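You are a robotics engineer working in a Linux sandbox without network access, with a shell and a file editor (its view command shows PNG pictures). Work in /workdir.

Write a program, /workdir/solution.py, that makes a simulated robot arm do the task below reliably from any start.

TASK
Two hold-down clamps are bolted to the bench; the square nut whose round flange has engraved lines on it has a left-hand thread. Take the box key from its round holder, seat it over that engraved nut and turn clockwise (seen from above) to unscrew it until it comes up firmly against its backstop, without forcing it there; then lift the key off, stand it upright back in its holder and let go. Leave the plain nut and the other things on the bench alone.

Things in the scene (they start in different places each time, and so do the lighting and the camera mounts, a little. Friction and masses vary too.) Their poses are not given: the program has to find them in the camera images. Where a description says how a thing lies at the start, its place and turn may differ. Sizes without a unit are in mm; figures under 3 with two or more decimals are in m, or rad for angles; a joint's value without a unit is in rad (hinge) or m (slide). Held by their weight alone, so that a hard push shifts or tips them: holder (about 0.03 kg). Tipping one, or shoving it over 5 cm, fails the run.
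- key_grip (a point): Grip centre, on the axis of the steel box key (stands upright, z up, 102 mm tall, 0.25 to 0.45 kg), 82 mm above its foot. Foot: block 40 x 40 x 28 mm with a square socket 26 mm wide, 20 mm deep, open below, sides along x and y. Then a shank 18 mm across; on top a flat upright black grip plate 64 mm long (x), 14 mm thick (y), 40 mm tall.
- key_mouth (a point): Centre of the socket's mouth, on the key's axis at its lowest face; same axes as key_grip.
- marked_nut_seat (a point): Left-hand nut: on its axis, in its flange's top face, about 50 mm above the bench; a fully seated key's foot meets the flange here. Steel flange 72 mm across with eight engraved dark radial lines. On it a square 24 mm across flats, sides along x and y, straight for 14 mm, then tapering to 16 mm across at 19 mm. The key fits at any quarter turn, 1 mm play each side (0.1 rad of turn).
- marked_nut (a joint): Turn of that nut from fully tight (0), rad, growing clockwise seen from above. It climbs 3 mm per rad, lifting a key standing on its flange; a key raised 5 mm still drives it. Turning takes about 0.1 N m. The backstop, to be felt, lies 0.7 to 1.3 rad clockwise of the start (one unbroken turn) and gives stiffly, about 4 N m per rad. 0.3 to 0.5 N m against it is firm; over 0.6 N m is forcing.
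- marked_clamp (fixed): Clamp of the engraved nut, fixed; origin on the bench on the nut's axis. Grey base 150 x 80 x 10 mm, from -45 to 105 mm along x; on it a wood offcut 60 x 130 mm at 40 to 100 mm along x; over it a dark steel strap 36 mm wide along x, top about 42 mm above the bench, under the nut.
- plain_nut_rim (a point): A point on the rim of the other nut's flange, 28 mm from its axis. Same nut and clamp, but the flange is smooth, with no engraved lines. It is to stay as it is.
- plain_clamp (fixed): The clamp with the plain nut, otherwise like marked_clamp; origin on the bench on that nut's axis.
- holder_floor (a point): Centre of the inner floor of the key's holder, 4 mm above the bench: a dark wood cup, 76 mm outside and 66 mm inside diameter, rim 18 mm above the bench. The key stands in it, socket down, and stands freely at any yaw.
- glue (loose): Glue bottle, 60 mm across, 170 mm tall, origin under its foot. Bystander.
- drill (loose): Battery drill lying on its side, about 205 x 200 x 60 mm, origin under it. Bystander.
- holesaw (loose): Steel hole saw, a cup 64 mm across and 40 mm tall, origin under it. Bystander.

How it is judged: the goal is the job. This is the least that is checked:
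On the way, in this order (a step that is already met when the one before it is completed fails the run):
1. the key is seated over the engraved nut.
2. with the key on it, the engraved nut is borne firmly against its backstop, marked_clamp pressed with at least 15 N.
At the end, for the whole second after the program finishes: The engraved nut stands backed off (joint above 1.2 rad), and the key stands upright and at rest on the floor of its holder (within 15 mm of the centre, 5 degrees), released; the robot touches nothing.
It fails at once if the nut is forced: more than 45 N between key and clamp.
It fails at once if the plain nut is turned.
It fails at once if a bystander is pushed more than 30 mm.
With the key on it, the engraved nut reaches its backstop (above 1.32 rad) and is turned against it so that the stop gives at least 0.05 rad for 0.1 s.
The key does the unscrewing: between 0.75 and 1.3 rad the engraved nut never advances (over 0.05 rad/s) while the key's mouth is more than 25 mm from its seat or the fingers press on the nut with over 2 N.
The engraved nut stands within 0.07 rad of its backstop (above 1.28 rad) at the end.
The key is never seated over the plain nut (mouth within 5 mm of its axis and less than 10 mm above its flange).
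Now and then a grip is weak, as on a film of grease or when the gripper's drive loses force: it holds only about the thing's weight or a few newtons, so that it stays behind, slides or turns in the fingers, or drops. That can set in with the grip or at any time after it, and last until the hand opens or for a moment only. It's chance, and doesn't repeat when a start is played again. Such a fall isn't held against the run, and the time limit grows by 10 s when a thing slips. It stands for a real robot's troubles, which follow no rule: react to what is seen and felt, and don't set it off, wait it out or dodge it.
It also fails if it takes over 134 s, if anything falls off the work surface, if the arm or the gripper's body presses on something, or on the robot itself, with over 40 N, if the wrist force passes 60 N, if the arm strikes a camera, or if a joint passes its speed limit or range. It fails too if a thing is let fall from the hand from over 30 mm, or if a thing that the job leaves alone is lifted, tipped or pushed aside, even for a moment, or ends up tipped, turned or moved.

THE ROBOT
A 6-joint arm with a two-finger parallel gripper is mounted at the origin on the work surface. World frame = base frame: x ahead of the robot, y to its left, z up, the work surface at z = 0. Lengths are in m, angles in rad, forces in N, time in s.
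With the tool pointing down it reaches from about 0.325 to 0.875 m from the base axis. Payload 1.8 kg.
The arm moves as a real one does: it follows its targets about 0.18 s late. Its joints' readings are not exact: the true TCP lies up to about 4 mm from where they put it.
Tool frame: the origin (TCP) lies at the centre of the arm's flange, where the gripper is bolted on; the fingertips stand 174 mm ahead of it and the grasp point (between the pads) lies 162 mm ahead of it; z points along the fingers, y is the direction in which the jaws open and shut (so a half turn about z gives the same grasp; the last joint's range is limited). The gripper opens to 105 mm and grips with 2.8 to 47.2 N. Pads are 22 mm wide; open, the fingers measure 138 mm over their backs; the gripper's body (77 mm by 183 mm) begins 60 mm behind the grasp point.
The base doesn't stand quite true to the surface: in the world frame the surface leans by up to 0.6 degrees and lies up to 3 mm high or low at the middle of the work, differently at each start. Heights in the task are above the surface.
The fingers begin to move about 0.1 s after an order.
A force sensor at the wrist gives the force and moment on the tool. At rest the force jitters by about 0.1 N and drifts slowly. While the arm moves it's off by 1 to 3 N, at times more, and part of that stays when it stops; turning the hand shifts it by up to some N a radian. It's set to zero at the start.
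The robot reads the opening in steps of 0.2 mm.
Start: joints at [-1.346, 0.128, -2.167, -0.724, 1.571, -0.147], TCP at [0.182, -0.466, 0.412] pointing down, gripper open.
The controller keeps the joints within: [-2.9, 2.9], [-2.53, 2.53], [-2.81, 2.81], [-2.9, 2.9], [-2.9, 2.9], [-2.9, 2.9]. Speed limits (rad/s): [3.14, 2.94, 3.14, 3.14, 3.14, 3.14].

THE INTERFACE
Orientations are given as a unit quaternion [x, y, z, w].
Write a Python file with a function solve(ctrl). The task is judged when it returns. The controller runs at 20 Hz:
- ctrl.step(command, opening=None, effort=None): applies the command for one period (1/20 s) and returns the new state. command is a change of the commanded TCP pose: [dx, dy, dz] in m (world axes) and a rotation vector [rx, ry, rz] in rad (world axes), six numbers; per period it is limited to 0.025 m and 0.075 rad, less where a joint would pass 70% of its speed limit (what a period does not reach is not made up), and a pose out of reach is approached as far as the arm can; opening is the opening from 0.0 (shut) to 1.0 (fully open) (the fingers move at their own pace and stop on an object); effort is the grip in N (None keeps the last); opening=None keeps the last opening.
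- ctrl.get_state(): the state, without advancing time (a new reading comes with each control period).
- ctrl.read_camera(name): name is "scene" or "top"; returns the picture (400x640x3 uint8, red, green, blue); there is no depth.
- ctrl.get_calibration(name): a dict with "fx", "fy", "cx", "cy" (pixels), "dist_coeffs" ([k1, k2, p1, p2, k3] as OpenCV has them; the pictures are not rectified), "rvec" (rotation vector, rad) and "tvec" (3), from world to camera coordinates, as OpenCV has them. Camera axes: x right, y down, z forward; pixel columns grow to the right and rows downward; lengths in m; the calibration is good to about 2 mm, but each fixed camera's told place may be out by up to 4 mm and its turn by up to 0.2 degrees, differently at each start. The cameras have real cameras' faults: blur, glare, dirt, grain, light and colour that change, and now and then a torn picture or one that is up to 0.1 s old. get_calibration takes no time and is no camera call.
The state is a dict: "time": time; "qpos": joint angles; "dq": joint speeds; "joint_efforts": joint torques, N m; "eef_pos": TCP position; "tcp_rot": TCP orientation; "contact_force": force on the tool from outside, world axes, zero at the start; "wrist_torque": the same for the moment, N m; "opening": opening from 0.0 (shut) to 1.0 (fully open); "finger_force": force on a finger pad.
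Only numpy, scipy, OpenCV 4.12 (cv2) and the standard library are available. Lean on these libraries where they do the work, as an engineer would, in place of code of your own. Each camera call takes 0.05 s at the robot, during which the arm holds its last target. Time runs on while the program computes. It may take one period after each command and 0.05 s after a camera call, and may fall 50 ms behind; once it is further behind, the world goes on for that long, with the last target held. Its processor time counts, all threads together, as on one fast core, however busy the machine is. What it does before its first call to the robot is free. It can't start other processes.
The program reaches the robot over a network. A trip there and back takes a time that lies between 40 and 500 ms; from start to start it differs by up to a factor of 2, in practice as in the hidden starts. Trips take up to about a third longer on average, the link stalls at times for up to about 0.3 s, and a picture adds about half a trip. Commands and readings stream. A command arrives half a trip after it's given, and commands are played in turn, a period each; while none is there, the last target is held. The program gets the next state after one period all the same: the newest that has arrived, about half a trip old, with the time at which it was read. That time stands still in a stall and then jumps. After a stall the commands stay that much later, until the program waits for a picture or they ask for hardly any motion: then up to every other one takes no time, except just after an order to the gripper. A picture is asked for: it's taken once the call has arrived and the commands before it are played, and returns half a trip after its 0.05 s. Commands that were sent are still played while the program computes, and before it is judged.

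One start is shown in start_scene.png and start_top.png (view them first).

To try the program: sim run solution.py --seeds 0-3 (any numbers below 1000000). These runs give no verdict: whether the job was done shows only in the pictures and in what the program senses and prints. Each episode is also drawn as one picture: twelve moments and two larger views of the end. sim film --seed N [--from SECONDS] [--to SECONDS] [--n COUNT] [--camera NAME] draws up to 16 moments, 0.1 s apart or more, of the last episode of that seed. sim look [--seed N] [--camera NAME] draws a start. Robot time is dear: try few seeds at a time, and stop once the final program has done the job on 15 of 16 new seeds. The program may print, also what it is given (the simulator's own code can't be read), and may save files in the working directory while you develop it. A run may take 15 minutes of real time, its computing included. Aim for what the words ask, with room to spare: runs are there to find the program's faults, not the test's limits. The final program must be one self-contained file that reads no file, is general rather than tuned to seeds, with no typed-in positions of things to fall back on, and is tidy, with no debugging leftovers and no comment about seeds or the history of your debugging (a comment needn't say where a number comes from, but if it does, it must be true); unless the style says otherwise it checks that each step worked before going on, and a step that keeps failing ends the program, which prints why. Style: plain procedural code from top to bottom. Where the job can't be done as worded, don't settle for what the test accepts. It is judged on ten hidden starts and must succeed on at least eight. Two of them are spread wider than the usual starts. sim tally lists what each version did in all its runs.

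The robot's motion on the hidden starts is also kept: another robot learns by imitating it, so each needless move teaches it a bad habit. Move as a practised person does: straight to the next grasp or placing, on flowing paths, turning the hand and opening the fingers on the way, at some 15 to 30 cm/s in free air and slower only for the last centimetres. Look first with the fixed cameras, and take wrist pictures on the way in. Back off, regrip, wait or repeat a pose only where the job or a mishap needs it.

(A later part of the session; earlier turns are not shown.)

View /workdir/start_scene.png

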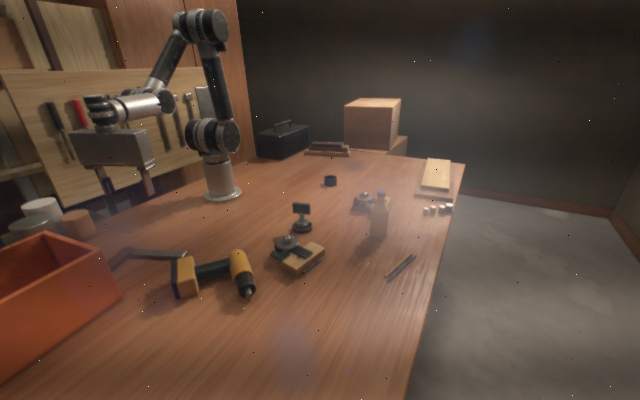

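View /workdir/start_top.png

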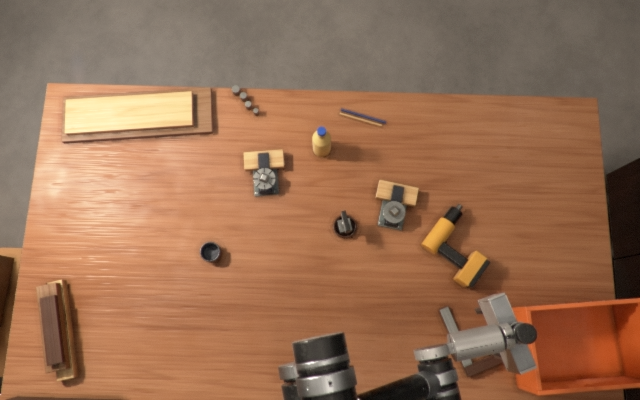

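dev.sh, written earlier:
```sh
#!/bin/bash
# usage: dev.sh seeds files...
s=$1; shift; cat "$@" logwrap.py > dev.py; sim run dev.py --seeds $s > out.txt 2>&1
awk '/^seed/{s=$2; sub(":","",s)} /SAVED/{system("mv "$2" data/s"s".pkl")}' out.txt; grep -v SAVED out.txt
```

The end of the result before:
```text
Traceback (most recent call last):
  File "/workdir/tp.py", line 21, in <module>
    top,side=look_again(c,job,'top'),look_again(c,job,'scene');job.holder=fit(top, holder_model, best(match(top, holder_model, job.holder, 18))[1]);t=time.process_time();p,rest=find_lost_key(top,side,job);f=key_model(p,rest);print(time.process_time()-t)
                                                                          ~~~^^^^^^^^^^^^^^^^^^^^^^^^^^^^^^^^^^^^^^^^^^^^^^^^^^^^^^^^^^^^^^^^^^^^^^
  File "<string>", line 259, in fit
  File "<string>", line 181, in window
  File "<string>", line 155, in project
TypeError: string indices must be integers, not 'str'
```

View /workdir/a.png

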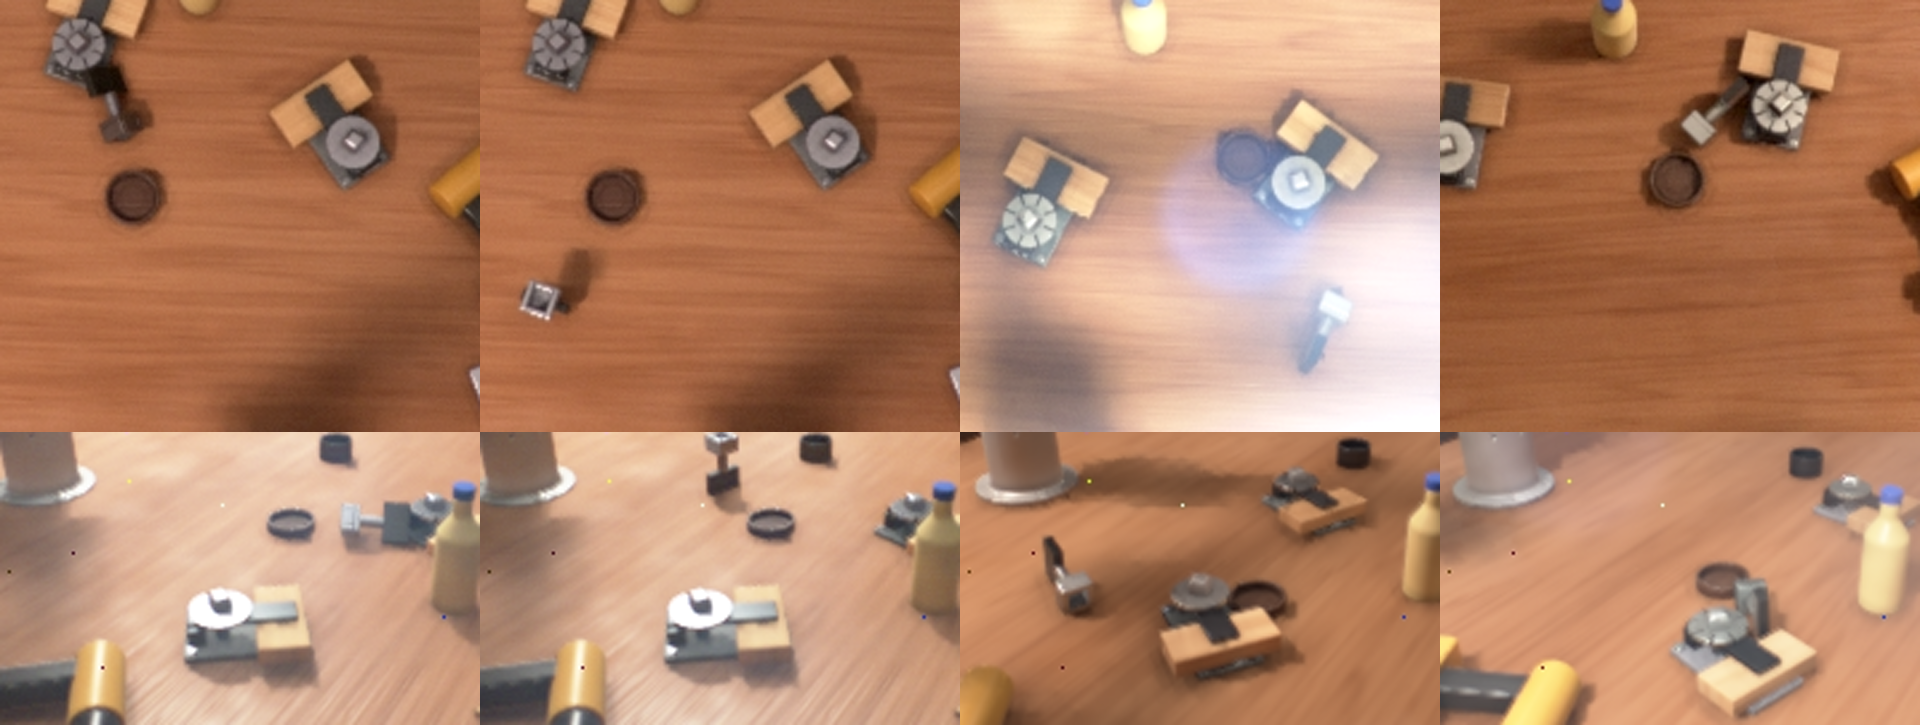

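```bash
cd /workdir; sed -i 's/=fit(top,/=fit([top],/' tp.py audit.py; export OPENBLAS_NUM_THREADS=1; python3 tp.py lost d7 d8 d10 d11 d12 e10 e11 e12 f10 f11 g11 h11 f12 g12 | grep -v engr
```

View /workdir/a.png

```text
DBG lost 258.55325 (np.float32(-13.303957), array([ 0.463, -0.177,  4.172,  1.624,  0.016]), 0.0)
3.2754772989999994
DBG lost 362.35287 (np.float32(-12.623341), array([ 0.451,  0.173,  3.328,  1.734, -0.023]), 0.0)
2.233791375
DBG lost 402.29565 (np.float32(-12.261675), array([0.582, 0.087, 1.794, 1.655, 0.006]), 0.0)
5.437908719999999
DBG lost 434.6723 (np.float32(-12.777185), array([ 0.595, -0.041,  1.065,  1.766, -0.042]), 0.0)
3.0861291140000002
DBG lost 510.05746 (np.float32(-12.203964), array([ 0.448, -0.182,  0.3  ,  1.762,  0.025]), 0.0)
5.1983298699999985
DBG lost 391.28275 (np.float32(-13.109751), array([0.592, 0.069, 1.786, 1.463, 1.045]), 0.0)
5.060260302
DBG lost 422.72296 (np.float32(-13.397005), array([ 0.603, -0.039,  1.231,  1.765, -0.039]), 0.0)
2.8102880880000036
DBG lost 254.50546 (np.float32(-12.808773), array([ 0.541, -0.146,  0.832,  1.121,  0.016]), 0.0)
4.325840268
DBG lost 365.94852 (np.float32(-12.024485), array([0.584, 0.095, 1.987, 1.625, 0.794]), 0.0)
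5.136015200000003
DBG lost 436.40558 (np.float32(-12.9121895), array([ 0.593, -0.035,  1.186,  1.771, -0.036]), 0.0)
2.9073577859999986
DBG lost 203.4336 (np.float32(-11.583315), array([ 0.31 , -0.222,  4.328,  1.467,  1.551]), 0.0)
2.570903676999997
DBG lost 257.23297 (np.float32(-11.082933), array([ 0.334, -0.001,  0.024]), 0.0)
1.5846479199999948
DBG lost 330.21 (np.float32(-13.518429), array([ 0.592, -0.12 ,  0.389,  1.27 , -0.932]), 0.0)
6.344643492000003
DBG lost 335.54663 (np.float32(-13.610903), array([ 0.585, -0.116,  3.868,  1.34 ,  0.998]), 0.0)
6.486607819999996
```

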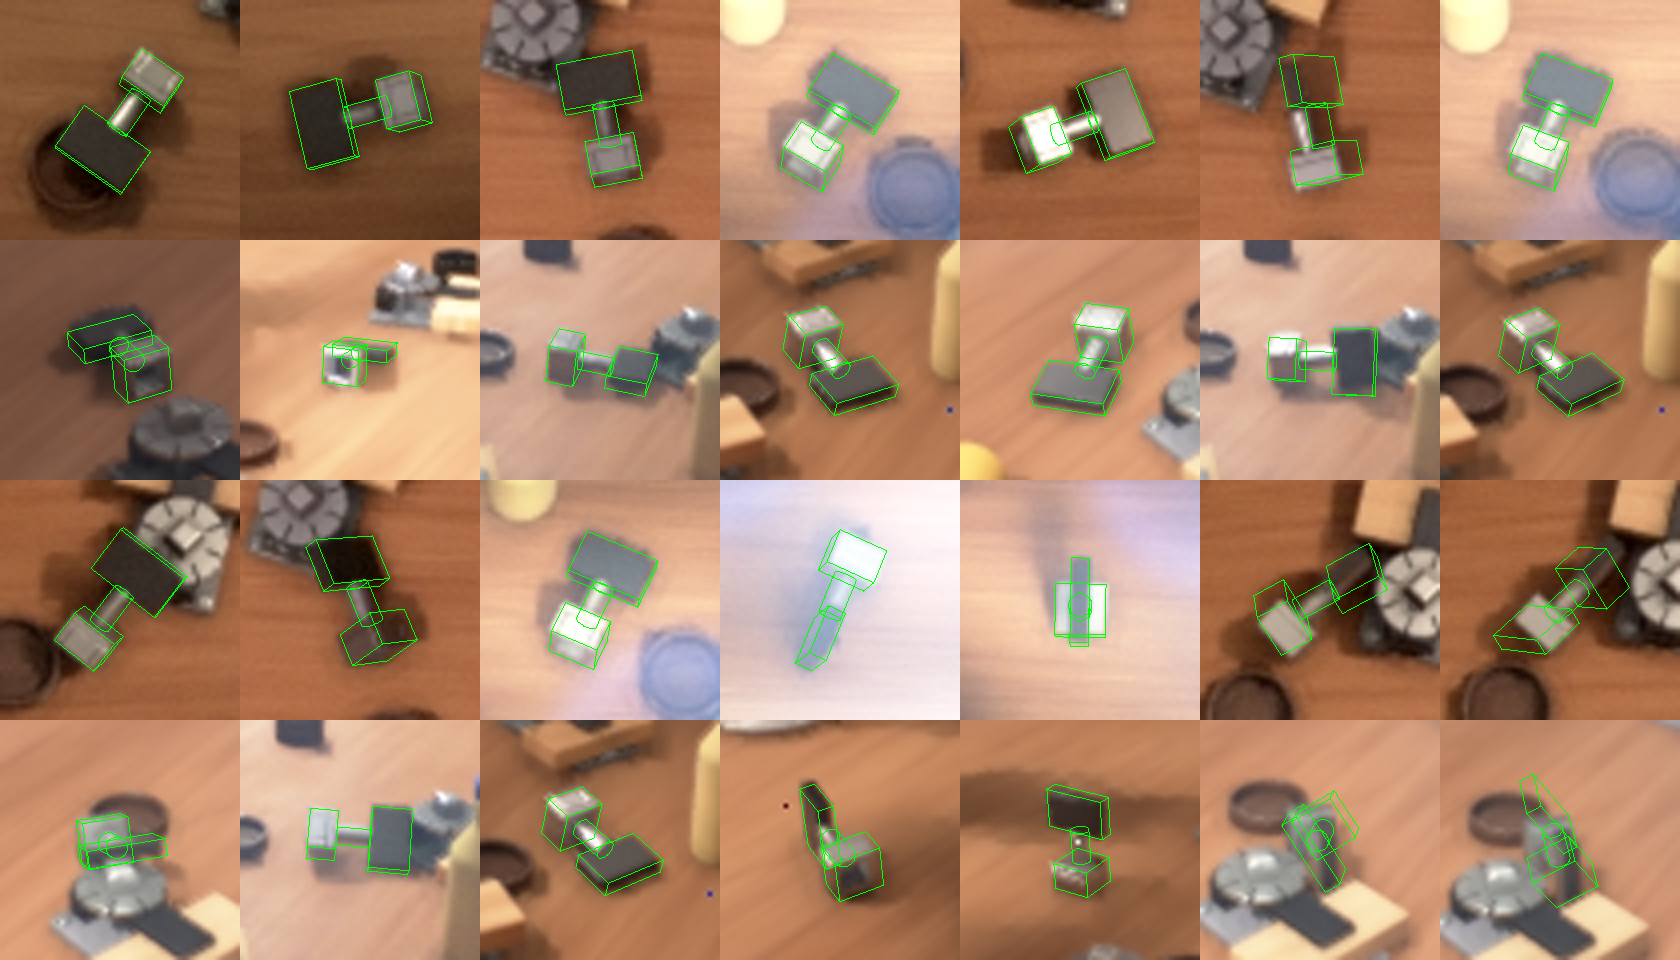

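```bash
cd /workdir; python3 - <<'E'
from ed import *
rep('''    return look(ctrl, name) | job.views[name]
''','''    """A new picture, tied to the first one, in which the shadow beside a fallen key counts for little."""
    cam = look(ctrl, name) | job.views[name]
    log = np.log(cam["image"] + 5)
    cam["tones"] = 4 * (log - 0.85 * log.mean(2, keepdims=True))
    return cam
''')
rep('''    trials = [(*best_outline(cams, np.r_[place, yaw, lie], base_z, reach), base_z)
              for place, lie, base_z, reach in cases for yaw in np.arange(24 if lie else 12) * np.pi / 12]
    trials.sort(key=lambda item: -item[0])
    score, pose, base_z = trials[0]
''','''    trials = []
    for place, lie, base_z, reach in cases:
        turns = [(*best_outline(cams, np.r_[place, yaw, lie], base_z, reach), base_z)
                 for yaw in np.arange(24 if lie else 12) * np.pi / 12]
        trials += sorted(turns, key=lambda item: -item[0])[:4]
    score, pose, base_z = best(trials)
''')
rep('trials[:14] if','trials if')
save()
E
export OPENBLAS_NUM_THREADS=1; python3 tp.py lost d7 d8 d10 d11 d12 e10 e11 e12 f10 f11 g11 h11 f12 g12 | grep -v engr
```

View /workdir/a.png

```text
DBG lost 260.41174 (np.float32(-11.978525), array([ 0.463, -0.177,  4.114,  1.568,  0.39 ]), 0.0)
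4.910687907
DBG lost 361.79138 (np.float32(-9.92399), array([ 0.451,  0.172,  3.339,  1.769, -0.024]), 0.0)
3.368004568999999
DBG lost 402.44843 (np.float32(-8.983931), array([ 0.581,  0.088,  1.784,  1.644, -0.001]), 0.0)
6.979498056000001
DBG lost 434.14117 (np.float32(-9.791634), array([ 0.594, -0.041,  1.051,  1.782, -0.05 ]), 0.0)
4.654156406000002
DBG lost 509.34573 (np.float32(-9.241129), array([ 0.448, -0.182,  0.304,  1.756,  0.016]), 0.0)
8.724474447000002
DBG lost 390.92392 (np.float32(-9.05453), array([0.587, 0.082, 1.868, 1.418, 1.559]), 0.0)
7.1454003840000055
DBG lost 424.78857 (np.float32(-10.328289), array([ 0.602, -0.039,  1.236,  1.774, -0.047]), 0.0)
4.353366528000002
DBG lost 258.22748 (np.float32(-9.671644), array([ 0.54 , -0.146,  0.792,  1.134,  0.123]), 0.0)
6.4066070610000025
DBG lost 367.3158 (np.float32(-9.5716505), array([0.584, 0.096, 1.955, 1.585, 0.928]), 0.0)
7.992770878999998
DBG lost 436.5588 (np.float32(-9.660822), array([ 0.593, -0.034,  1.193,  1.783, -0.053]), 0.0)
4.536766059000001
DBG lost 204.21178 (np.float32(-8.664633), array([ 0.308, -0.222,  4.3  ,  1.473,  1.535]), 0.0)
3.2518573220000064
DBG lost 257.325 (np.float32(-7.489646), array([ 0.334, -0.001,  0.025]), 0.0)
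2.452885926999997
DBG lost 331.61926 (np.float32(-11.039967), array([ 0.591, -0.121,  0.719,  1.383,  1.564]), 0.0)
9.165442787999993
DBG lost 336.20697 (np.float32(-10.9764), array([ 0.589, -0.121,  0.709,  1.436,  1.556]), 0.0)
8.869360289
```

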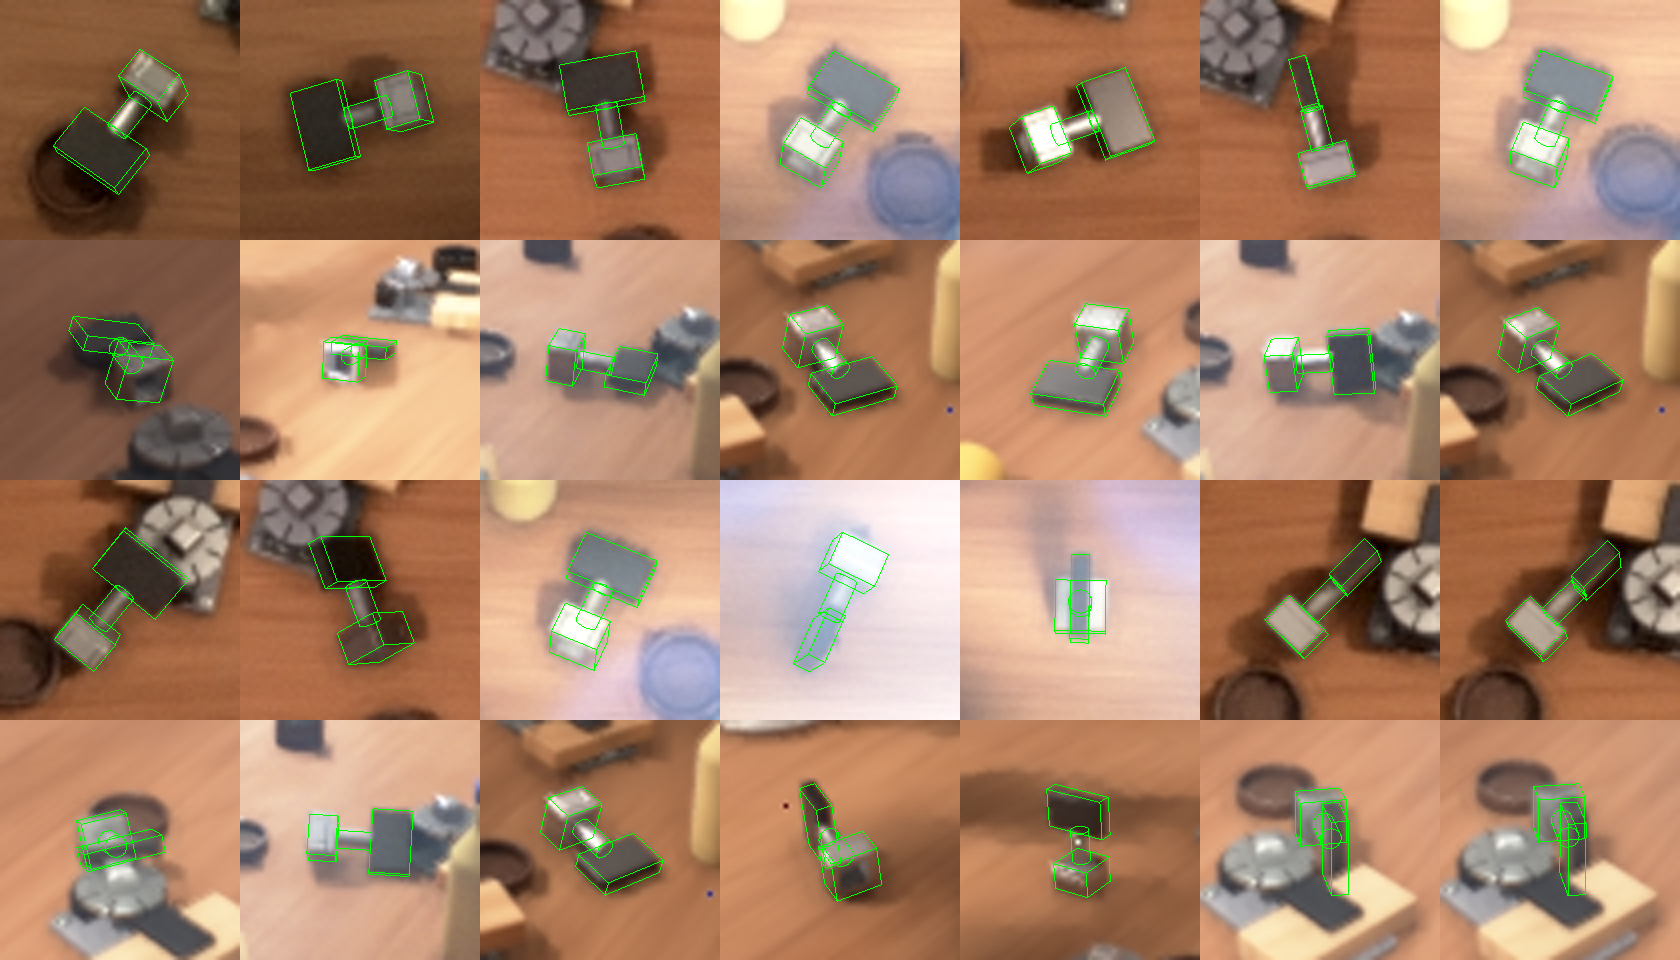

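```bash
cd /workdir; python3 - <<'E'
from ed import *
between('''    carry(arm, hand_pose(arm, job.nut[:2] + job.bias, NUT_TOP_Z + 7''','def seat','''    try:
        carry(arm, hand_pose(arm, job.nut[:2] + job.bias, NUT_TOP_Z + 7 * MM, yaw))
    finally:
        weigh(arm, job, sorted(arm.log[start:], key=lambda reading: norm((reading.pose - clear)[:3]))[:8])


''')
rep('def lift_to_nut','''def weigh(arm, job, still):
    """The moment of the key's weight, felt while it hung still, shows the cameras' error along the plate."""
    weight, yaw = wrench(still) - arm.empty, still[0].pose[3]
    if -weight[2] > 1.5:
        arm.free = wrench(still)
        offset = weight[3:5] @ heading(yaw + np.pi / 2) / -weight[2]
        arm.key_offset = np.clip(0.85 * offset, -10 * MM, 10 * MM)
        job.bias = job.bias + arm.key_offset * heading(yaw)
        print("DBG weight %.1f off %.1f" % (weight[2], offset * 1e3), job.bias * 1e3, arm.delay)


def lift_to_nut''')
rep('''    shank, to_plate, tilt = job.key[:2] + job.bias, job.key[2] - np.pi / 2, job.key[3]
    shank_z = max(key_model(job.key, 0.0)[6][1][:, 2].mean(), 18 * MM)
''','''    to_plate, tilt = job.key[2] - np.pi / 2, job.key[3]
    shank = job.key[:2] + job.bias + 1.5 * MM * heading(to_plate)
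    shank_z = max(shank_height(job.key), 18 * MM)       # the fingertips stay above the bench
''')
between('def key_model','def key_in_holder_model','''def key_rotation(pose):
    """The key's pose is followed by a tilt and a roll if it has fallen over."""
    return Rotation.from_euler("ZXZ", np.r_[pose, 0, 0][2:5]).as_matrix()


def shank_height(pose):
    """Height of the shank's middle above the lowest corner of the foot."""
    return np.max(([0, 0, KEY_SHANK] - np.vstack([points for _, points in FOOT])) @ key_rotation(pose)[2])


def key_model(pose, base_z):
    """The key with its foot on a height and the middle of its shank at a pose."""
    matrix, middle = key_rotation(pose), np.r_[pose[:2], base_z + shank_height(pose)]
    return [(colour, (points - [0, 0, KEY_SHANK]) @ matrix.T + middle) for colour, points in KEY]


''')
rep('KEY = box(STEEL, -20, 20, 20, 0, 28) +','FOOT = box(STEEL, -20, 20, 20, 0, 28)\nKEY = FOOT +')
save()
E
cat > f2.py <<'E'

# faults: key let go just above the nut, left on the nut at lift-off, let go just above the holder
_sv=survey
def survey(ctrl):
    global _job;_job=_sv(ctrl);return _job
_inner=solve
class _I:
    def __init__(s,c): s.c=c;s.z=.412-.244;s.k=0;s.n=0
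    def __getattr__(s,k): return getattr(s.c,k)
    def step(s,cmd,opening=None,effort=None):
        s.z+=cmd[2];fake=False
        if opening==0:
            if s.k==0 and cmd[2]<0 and .06<s.z<.078: s.k,s.n=1,4
            elif s.k==1 and _job.firm: s.k=2
            elif s.k==2:
                if s.z<.088: opening=.16;fake=True
                else: s.k=3
            elif s.k==4 and s.z<.035: s.k,s.n=5,4
            if s.n: s.n-=1;opening=.17
        elif s.k==3: s.k=4
        st=s.c.step(cmd,opening=opening,effort=effort)
        return dict(st,finger_force=40.,opening=14/105) if s.k in(2,3) and st['opening']>.12 else st
def solve(ctrl): _inner(_I(ctrl))
E
F='grep -v -e engr -e DBG.pose -e drawn'
./dev.sh 19-20 full.py audit.py f2.py | $F; ./dev.sh 10-12 full.py inject.py | $F
```

```text
seed 19: ran (112.42 s, 13.35 s of it while the program computed)
  peaks (forces smoothed over 0.04 s; joint_speed as a share of its limit): {'wrist_N': 29.51, 'joint_speed': 0.56}
  printed:
    DBG key 1.77
    DBG key -0.18
    DBG key 0.43
    DBG shift -3.6
    DBG weight -2.7 off -5.6 [-6.818 -3.458] 0.7000000000000001
    DBG seat 11.8917 77.3 [-1.659  1.99  12.753  0.479  0.451  0.003] [0. 0.] [-0.038 -3.55 ]
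    Taking the key again: the grip went weak over the nut.
    DBG at 11.8917
    DBG lost 174.48062 (np.float32(-10.151434), array([ 0.618, -0.206,  2.397]), 0.051000000000000004)
    DBG again 19.575 [ 0.618 -0.206 -0.744] [0.526 0.042]
    DBG firm 30.725 1.24 0.385 [10.271  2.041]
    DBG stow 34.0833 34.0 [-3.64   1.137 16.77   0.036  0.206 -0.005] 0.65 [ 40.68  -14.417]
    DBG stow 36.9833 30.3 [-1.985  0.793 12.13  -0.038  0.329 -0.022] 0.65 [ 12.844 -19.066]
    DBG stow 39.7833 29.3 [-2.092  0.998 12.623 -0.047  0.351 -0.024] 0.65 [ 12.65 -23.03]
    DBG seen 10.072392
    DBG lost 173.3528 (np.float32(-10.754628), array([0.512, 0.053, 4.171, 1.448, 1.528]), 0.0)
    DBG stood [ 0.385 -0.019  0.055 -0.05   1.27 ] 74.5583
    DBG lost 284.59875 (np.float32(-9.017126), array([ 0.393, -0.015, -0.081]), 0.0)
    DBG again 86.8167 [ 0.393 -0.015 -0.081] [0.544 0.034]
    DBG shift -0.2
    Taking the key again: the key is not between the fingers.
    DBG at 92.3
    DBG shift 0.7
    DBG stow 99.0417 19.1 [-2.997 -1.233 14.738  0.002  0.983  0.068] 0.65 [-17.055  20.572]
    DBG stow 103.075 6.3 [-0.596  0.25   2.79   0.009  0.016 -0.001] 0.65 [ 46.505 -18.738]
    DBG seen 93.17736
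    AUD end 104.0417
    DBG key 1.76
    DBG key -0.13
    DBG key 0.43
    DBG key 1.96
    DBG key -0.23
    DBG key 0.43
    AUD [('marked', 0.31), ('plain', 0.81)] [('marked', 1.35), ('plain', 0.81)] ('key off centre', array([-0.572, -0.205]), 'holder moved', array([14.894, -6.247]))
    Done: the nut is at its backstop and the key stands in its holder.
seed 20: ran (109.86 s, 12.68 s of it while the program computed)
  peaks (forces smoothed over 0.04 s; joint_speed as a share of its limit): {'wrist_N': 34.3, 'joint_speed': 0.56}
  printed:
    DBG key 2.23
    DBG key -0.91
    DBG key 0.25
    DBG shift 2.7
    DBG weight -3.3 off -1.8 [-2.116  3.358] 0.8
    DBG seat 12.7333 76.2 [-1.868  2.818 12.228  0.632  0.457 -0.005] [0. 0.] [ 1.436 -4.649]
    Taking the key again: the grip went weak over the nut.
    DBG at 12.7333
    DBG lost 248.67621 (np.float32(-9.4710865), array([ 0.48 , -0.243,  3.049]), 0.051000000000000004)
    DBG again 20.0417 [ 0.48  -0.243 -0.093] [ 0.521 -0.065]
    DBG firm 34.1 1.48 0.378 [6.284 4.462]
    DBG stow 36.875 42.0 [-3.01   2.96  20.658  0.259  0.617 -0.025] 0.8500000000000001 [  5.683 -22.41 ]
    DBG stow 42.125 29.9 [-2.172  0.691 12.594  0.13   0.327 -0.002] 0.8500000000000001 [16.099 -3.032]
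    DBG stow 45.5417 29.3 [-2.001  0.669 12.723  0.128  0.292 -0.01 ] 0.8500000000000001 [15.42  -2.787]
    DBG seen 17.233738
    DBG lost 155.34589 (np.float32(-10.424873), array([ 0.503, -0.053,  3.634,  1.244, -1.293]), 0.0)
    DBG stood [0.385 0.    0.056 0.    1.27 ] 78.4583
    DBG lost 259.97882 (np.float32(-8.93142), array([ 0.389, -0.005,  3.088]), 0.0)
    DBG again 90.45 [ 0.389 -0.005 -0.054] [ 0.523 -0.083]
    DBG shift 1.4
    DBG stow 99.8083 5.9 [-0.716  0.321  3.372 -0.002  0.132 -0.014] 0.8 [ 12.808 -23.917]
    DBG seen 110.58127
    AUD end 100.7667
    DBG key 2.20
    DBG key -0.93
    DBG key 0.25
    DBG key 1.71
    DBG key -0.79
    DBG key 0.56
    AUD [('marked', 0.08), ('plain', 1.12)] [('marked', 1.35), ('plain', 1.12)] ('key off centre', array([1.028, 0.571]), 'holder moved', array([  1.5  , -15.695]))
    Done: the nut is at its backstop and the key stands in its holder.
2 run
seed 10: ran (102.39 s, 13.72 s of it while the program computed)
  peaks (forces smoothed over 0.04 s; joint_speed as a share of its limit): {'wrist_N': 32.65, 'joint_speed': 0.49}
  printed:
    DBG key 2.00
    DBG key -0.67
    DBG key 0.28
    DBG shift -0.5
    DBG weight -3.1 off 1.7 [0.796 1.41 ] 0.8
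    Taking the key again: the key is not between the fingers.
    DBG at 9.825
    DBG lost 390.92392 (np.float32(-9.05453), array([0.587, 0.082, 1.868, 1.418, 1.559]), 0.0)
    DBG stood [ 0.368  0.114  0.052 -1.65  -1.27 ] 51.8417
    DBG lost 255.33134 (np.float32(-8.928116), array([0.368, 0.116, 1.599]), 0.0)
    DBG again 65.95 [0.368 0.116 1.599] [0.46  0.065]
    DBG shift -1.5
    DBG weight -3.1 off -2.8 [ 2.36  -0.906] 0.8
    Taking the key again: the key is not between the fingers.
    DBG at 74.1417
    DBG shift 3.3
    DBG weight -3.0 off 0.9 [-0.916 -0.202] 0.8
    DBG seat 85.9583 48.6 [ 6.624  2.612  6.086  0.713 -1.694 -0.034] [6.89 1.48] [13.309 11.909]
    DBG firm 93.025 1.12 0.374 [6.873 0.055]
    DBG stow 98.7583 3.5 [-0.539 -0.113  3.167  0.     0.247  0.012] 0.75 [-37.106   8.237]
    DBG seen 93.53439
    Done: the nut is at its backstop and the key stands in its holder.
seed 11: stopped at 134.01 s: out of time (134.01 s, 38.21 s of it while the program computed)
  peaks (forces smoothed over 0.04 s; joint_speed as a share of its limit): {'wrist_N': 12.85, 'joint_speed': 0.38}
  printed:
    DBG key -0.77
    DBG key 0.35
    DBG key 1.59
    DBG shift 0.1
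    DBG weight -3.2 off 4.3 [ 6.803 -0.873] 0.8
    Taking the key again: the key is not between the fingers.
    DBG at 9.6
    DBG lost 339.0278 (np.float32(-11.149378), array([ 0.573, -0.063,  5.665,  1.778, -0.073]), 0.0)
    Taking the key again: something is in the way of the fingers.
    DBG at 39.675
    DBG lost 335.73373 (np.float32(-11.0519495), array([ 0.573, -0.063,  5.656,  1.786, -0.074]), 0.0)
    Taking the key again: something is in the way of the fingers.
    DBG at 69.9417
    DBG lost 340.15723 (np.float32(-11.294019), array([ 0.573, -0.063,  5.649,  1.79 , -0.067]), 0.0)
    Taking the key again: something is in the way of the fingers.
    DBG at 100.5833
    DBG lost 366.70505 (np.float32(-11.338454), array([ 0.574, -0.063,  5.65 ,  1.783, -0.074]), 0.0)
    Taking the key again: something is in the way of the fingers.
    DBG at 130.425
seed 12: stopped at 136.00 s: the force at the wrist passed 60 N (136.0 s, 20.16 s of it while the program computed)
  peaks (forces smoothed over 0.04 s; joint_speed as a share of its limit): {'wrist_N': 77.02, 'joint_speed': 0.58}
  printed:
    DBG key 2.68
    DBG key -0.68
    DBG key 0.52
    DBG shift -0.0
    DBG weight -4.0 off -7.8 [-4.582 -2.15 ] 0.8
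    Taking the key again: the key is not between the fingers.
    DBG at 9.2833
    DBG lost 256.0015 (np.float32(-9.5084915), array([ 0.539, -0.145,  0.814,  1.137,  0.118]), 0.0)
    DBG stood [ 0.368  0.114  0.044 -1.65  -1.27 ] 49.1
    DBG lost 377.98206 (np.float32(-10.953243), array([0.426, 0.153, 4.976, 1.44 , 1.59 ]), 0.0)
    Taking the key again: the grip on the shank is weak.
    DBG at 82.5583
    DBG lost 378.8778 (np.float32(-11.0061455), array([0.426, 0.154, 4.972, 1.44 , 1.594]), 0.0)
    DBG stood [0.383 0.038 0.053 0.1   1.27 ] 119.6
    DBG lost 339.28906 (np.float32(-10.081809), array([0.374, 0.066, 3.749, 1.252, 0.412]), 0.0)
3 run
```

```bash
cd /workdir; python3 q.py 12 112 122 7; echo; python3 q.py 12 37 52 10; f=$(sim film --seed 12 --from 118.5 --to 122 --n 6 --camera scene| awk '{print $2}'); cp $f b.png; python3 -c "
import cv2;print(cv2.imread('b.png').shape)"
```

View /workdir/b.png

```text
112.0 [ 0.17  1.   -2.55 -2.14  1.59 -0.08] [394. 144. 188.] [394. 144. 185.] [-0.  -0.2  0.2] 48 48 0
112.4 [ 0.17  1.   -2.55 -2.15  1.59 -0.08] [394. 144. 187.] [394. 144. 185.] [-0.1 -0.2 -0. ] 34 48 0
112.7 [ 0.17  1.   -2.55 -2.15  1.59 -0.08] [394. 144. 186.] [394. 144. 185.] [-0. -0.  0.] 25 48 0
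113.1 [ 0.17  1.01 -2.55 -2.15  1.59 -0.08] [394. 144. 186.] [394. 144. 185.] [-0.2  0.   0. ] 0 39 0
113.4 [ 0.17  1.01 -2.55 -2.15  1.59 -0.08] [394. 144. 186.] [394. 144. 185.] [-0.1 -0.   0. ] 0 29 0
113.7 [ 0.17  1.01 -2.55 -2.15  1.59 -0.08] [394. 144. 186.] [394. 144. 185.] [-0.1  0.1  0.2] 0 23 0
114.0 [ 0.17  1.01 -2.55 -2.15  1.59 -0.08] [394. 144. 186.] [394. 144. 185.] [ 0.1 -0.2  0.8] 0 17 40
114.5 [ 0.17  1.01 -2.55 -2.15  1.59 -0.08] [394. 144. 186.] [394. 144. 189.] [ 0.1 -0.4  0.9] 0 17 40
114.9 [ 0.17  1.01 -2.55 -2.15  1.59 -0.08] [394. 144. 186.] [394. 143. 259.] [ 0.  -0.4  0.8] 0 17 40
115.1 [ 0.17  1.01 -2.55 -2.15  1.59 -0.08] [394. 144. 186.] [404. 101. 332.] [-0.2 -0.4 -2.7] 0 17 40
115.5 [ 0.17  0.78 -2.58 -1.95  1.59 -0.08] [396. 144. 234.] [430.  49. 345.] [-0.5  0.3 -4.1] 0 17 40
115.9 [ 0.1   0.33 -2.57 -1.45  1.58 -0.11] [401. 114. 319.] [473.  48. 321.] [-0.7  1.1 -2.7] 0 17 40
116.2 [-0.01  0.16 -2.5  -1.11  1.57 -0.15] [415.  70. 341.] [517.  52. 262.] [-0.3 -0.1 -3.8] 0 17 40
116.6 [-0.06  0.14 -2.23 -0.47  1.52 -0.15] [462.  45. 332.] [535.  54. 206.] [-0.4 -0.3 -2.6] 0 17 40
116.9 [-0.05  0.32 -1.92  0.04  1.48 -0.11] [505.  45. 287.] [537.  54. 139.] [ 0.3 -0.3 -3.7] 0 17 40
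117.3 [-0.04  0.57 -1.62  0.47  1.46 -0.06] [532.  47. 223.] [537.  54. 100.] [ 0.5 -0.4 -3.5] 0 17 40
117.6 [-0.04  0.71 -1.53  0.58  1.45 -0.04] [537.  48. 168.] [537.  54. 100.] [-1.1 -0.1 -3. ] 0 17 40
117.9 [-0.04  0.81 -1.53  0.49  1.45 -0.04] [541.  48. 119.] [537.  54. 100.] [ 0.5 -0.7 -4.4] 0 17 40
118.3 [-0.03  0.84 -1.54  0.46  1.45 -0.04] [538.  54. 103.] [537.  54. 100.] [-0.  -0.2 -3.6] 0 17 40
118.7 [-0.03  0.84 -1.54  0.46  1.45 -0.04] [537.  54. 101.] [537.  54.  99.] [-0.2 -0.3 -3.4] 0 17 40
119.0 [-0.03  0.84 -1.54  0.46  1.45 -0.04] [537.  54. 101.] [537.  54.  98.] [-0.1 -0.2 -3.4] 0 17 40
119.4 [-0.03  0.84 -1.54  0.46  1.45 -0.04] [537.  54. 100.] [537.  54.  97.] [-0.8  0.4  0.2] 0 17 40
119.7 [-0.03  0.84 -1.54  0.46  1.45 -0.04] [537.  54.  99.] [537.  54. 102.] [-1.4  0.5  3.1] 0 17 40
120.1 [-0.03  0.84 -1.54  0.45  1.45 -0.04] [537.  54.  98.] [537.  54. 102.] [-1.   1.2  4.3] 22 17 40
120.4 [-0.03  0.84 -1.54  0.45  1.45 -0.04] [537.  54.  98.] [537.  54. 102.] [ 0.1 -0.1 -3.4] 32 17 40
120.8 [-0.03  0.84 -1.54  0.46  1.45 -0.04] [537.  54. 103.] [537.  54. 102.] [-0.3 -0.1  0.3] 42 22 0
121.1 [-0.03  0.83 -1.54  0.46  1.45 -0.04] [537.  54. 103.] [548.  55. 106.] [ 0.2 -0.2  0.2] 47 31 0
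121.5 [-0.03  0.83 -1.54  0.46  1.45 -0.04] [537.  54. 103.] [561.  56. 154.] [0.  0.1 0.2] 47 41 0
121.8 [-0.03  0.83 -1.54  0.47  1.45 -0.04] [537.  54. 104.] [557.  56. 236.] [-0.7 -0.3  0.1] 47 47 0

37.0 [-0.38  0.84 -2.2  -1.6   1.52  0.37] [ 519. -134.  203.] [ 519. -134.  200.] [0.  0.2 0.3] 48 48 0
37.5 [-0.38  0.84 -2.2  -1.6   1.52  0.37] [ 519. -134.  202.] [ 519. -134.  199.] [-0.   0.1  0.4] 48 48 0
37.9 [-0.38  0.85 -2.2  -1.6   1.52  0.37] [ 519. -134.  201.] [ 519. -134.  199.] [-0.3 -0.3  0.2] 35 48 0
38.5 [-0.38  0.85 -2.2  -1.61  1.52  0.37] [ 519. -134.  200.] [ 519. -134.  199.] [-0.1 -0.2  0.4] 22 48 0
39.0 [-0.38  0.85 -2.2  -1.61  1.52  0.37] [ 520. -134.  200.] [ 519. -134.  199.] [-0.2 -0.2  0.5] 0 32 0
39.5 [-0.38  0.85 -2.2  -1.61  1.52  0.37] [ 520. -134.  200.] [ 519. -134.  199.] [-0.4  0.9  0.3] 0 20 0
40.0 [-0.38  0.85 -2.2  -1.61  1.52  0.37] [ 519. -134.  200.] [ 519. -134.  199.] [-1.   0.8  0.6] 0 17 40
40.5 [-0.38  0.85 -2.2  -1.61  1.52  0.37] [ 519. -134.  200.] [ 519. -133.  271.] [-0.9  0.7  0.5] 0 17 40
41.0 [-0.38  0.84 -2.2  -1.59  1.52  0.37] [ 520. -134.  203.] [498. -81. 326.] [-0.5  0.1 -5.4] 0 17 40
41.5 [-0.37  0.53 -2.22 -1.3   1.52  0.42] [ 519. -126.  306.] [444.  41. 338.] [ 0.6 -1.3 -2.3] 0 17 40
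42.0 [-0.23  0.34 -2.34 -1.17  1.51  0.85] [484. -40. 333.] [397. 184. 316.] [-0.2 -0.7 -3.6] 0 17 40
42.5 [ 0.02  0.21 -2.45 -1.11  1.43  1.45] [434.  76. 341.] [385. 256. 230.] [-0.9 -0.1 -3.5] 0 17 40
43.0 [ 0.4   0.23 -2.31 -0.6   0.97  2.18] [392. 220. 288.] [380. 268. 144.] [ 0.2 -0.2 -3.5] 0 17 40
43.5 [ 0.51  0.42 -2.04  0.03  0.71  2.63] [383. 264. 208.] [380. 268. 100.] [-0.6 -0.4 -3.5] 0 17 40
44.0 [ 0.53  0.65 -2.   -0.01  0.67  2.74] [383. 269. 115.] [380. 268. 100.] [-0.6 -0.1 -4.5] 0 17 40
44.5 [ 0.53  0.68 -2.   -0.05  0.67  2.74] [381. 268. 102.] [380. 268. 100.] [-0.1 -0.  -3.2] 0 17 40
45.0 [ 0.53  0.69 -2.01 -0.05  0.67  2.74] [380. 268. 101.] [380. 268.  98.] [ 0.   0.2 -3.4] 0 17 40
45.5 [ 0.53  0.69 -2.01 -0.05  0.67  2.74] [380. 268. 100.] [380. 268.  96.] [-0.2 -0.1 -3.5] 0 17 40
46.0 [ 0.53  0.69 -2.01 -0.06  0.67  2.74] [380. 268.  98.] [380. 268.  95.] [-0.4  0.1 -3.4] 0 17 40
46.5 [ 0.53  0.7  -2.01 -0.06  0.67  2.74] [380. 268.  97.] [380. 268.  94.] [-0.2  0.2 -3.2] 0 17 40
47.0 [ 0.53  0.7  -2.01 -0.06  0.67  2.74] [380. 268.  96.] [380. 268.  93.] [-0.4  0.2 -3.4] 0 17 40
47.5 [ 0.53  0.7  -2.01 -0.07  0.67  2.74] [380. 268.  94.] [380. 268.  92.] [-0.4  0.2 -3.5] 0 17 40
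48.0 [ 0.53  0.71 -2.01 -0.07  0.67  2.74] [380. 268.  93.] [380. 268.  91.] [-0.2  0.2 -3.2] 0 17 40
48.5 [ 0.53  0.71 -2.01 -0.07  0.67  2.74] [380. 268.  92.] [380. 268.  90.] [-0.3  0.2 -3.3] 0 17 40
49.0 [ 0.53  0.71 -2.01 -0.07  0.67  2.74] [380. 268.  91.] [380. 268.  91.] [-1.8 -0.8  3.9] 0 17 40
49.4 [ 0.53  0.71 -2.01 -0.07  0.67  2.74] [380. 268.  91.] [380. 268.  93.] [-4.7 -1.  17.1] 18 17 40
50.0 [ 0.53  0.71 -2.01 -0.07  0.67  2.74] [380. 268.  91.] [380. 268.  93.] [-6.4 -0.2 22.9] 34 17 40
50.5 [ 0.53  0.71 -2.01 -0.07  0.67  2.74] [380. 268.  92.] [380. 269.  93.] [-0.1  0.3  0.3] 47 25 0
51.0 [ 0.53  0.7  -2.01 -0.07  0.67  2.74] [380. 268.  94.] [382. 292. 145.] [-0.5 -0.1  0.2] 47 41 0
51.5 [ 0.56  0.7  -1.96  0.01  0.69  2.76] [379. 283. 100.] [385. 279. 250.] [-0.7  0.4  0.2] 47 47 0
51.9 [ 0.57  0.56 -1.92  0.19  0.71  2.76] [379. 291. 165.] [395. 210. 323.] [-0.3  0.1 -3.8] 47 47 2
(600, 1200, 3)
```

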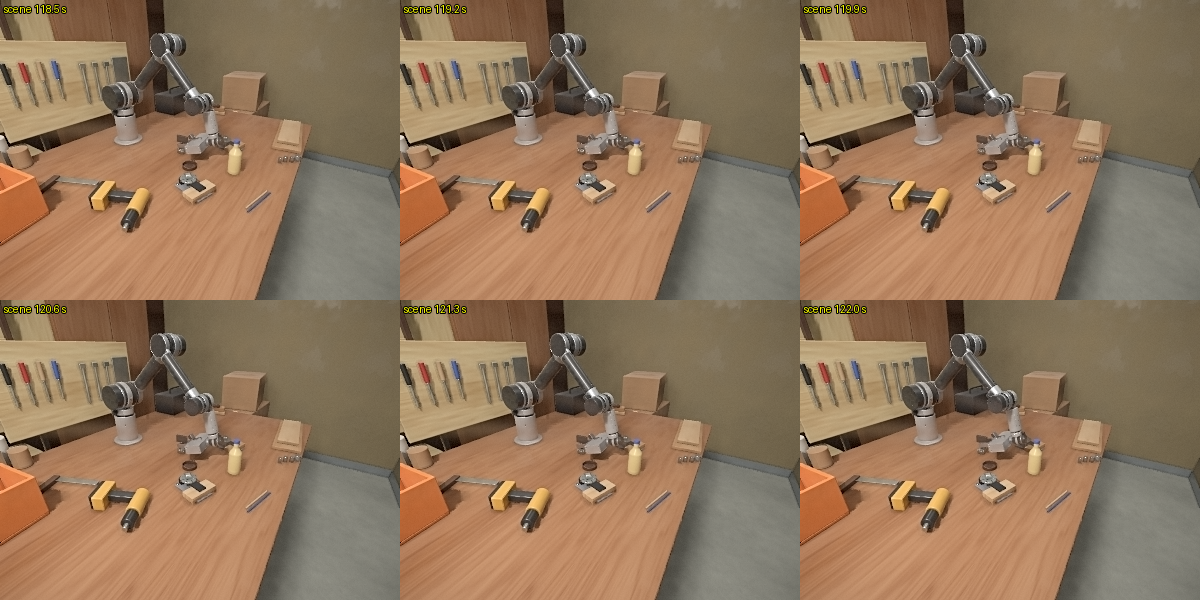

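```bash
cd /workdir; python3 - <<'E'
import pickle
for s,i,n in((12,-1,'i12'),(11,-1,'i11'),(10,2,'i10'),(19,2,'i19'),(20,2,'i20')):
    d=pickle.load(open(f'data/s{s}.pkl','rb'))
    pickle.dump({'cal':d['cal'],**{c:[d[c][0],d[c][i]] for c in('top','scene')}},open(f'data/s{n}.pkl','wb'))
E
sed -i 's/np.vstack(\[np.hstack(R\[:7\]),np.hstack(R\[7:\])\])/np.hstack(R)/' tp.py;  OPENBLAS_NUM_THREADS=1 python3 tp.py lost i12 i11 i10 i19 i20 | grep lost
```

View /workdir/a.png

```text
DBG lost 338.99664 (np.float32(-10.090937), array([0.374, 0.066, 3.751, 1.255, 0.411]), 0.0)
DBG lost 458.74222 (np.float32(-9.249876), array([ 0.608, -0.058,  0.682,  1.778, -0.038]), 0.0)
DBG lost 259.2494 (np.float32(-8.942774), array([0.368, 0.117, 1.506]), 0.0)
DBG lost 177.0632 (np.float32(-10.171603), array([ 0.618, -0.206,  2.4  ]), 0.051000000000000004)
DBG lost 232.57056 (np.float32(-9.49998), array([ 0.48 , -0.243,  3.053]), 0.051000000000000004)
```

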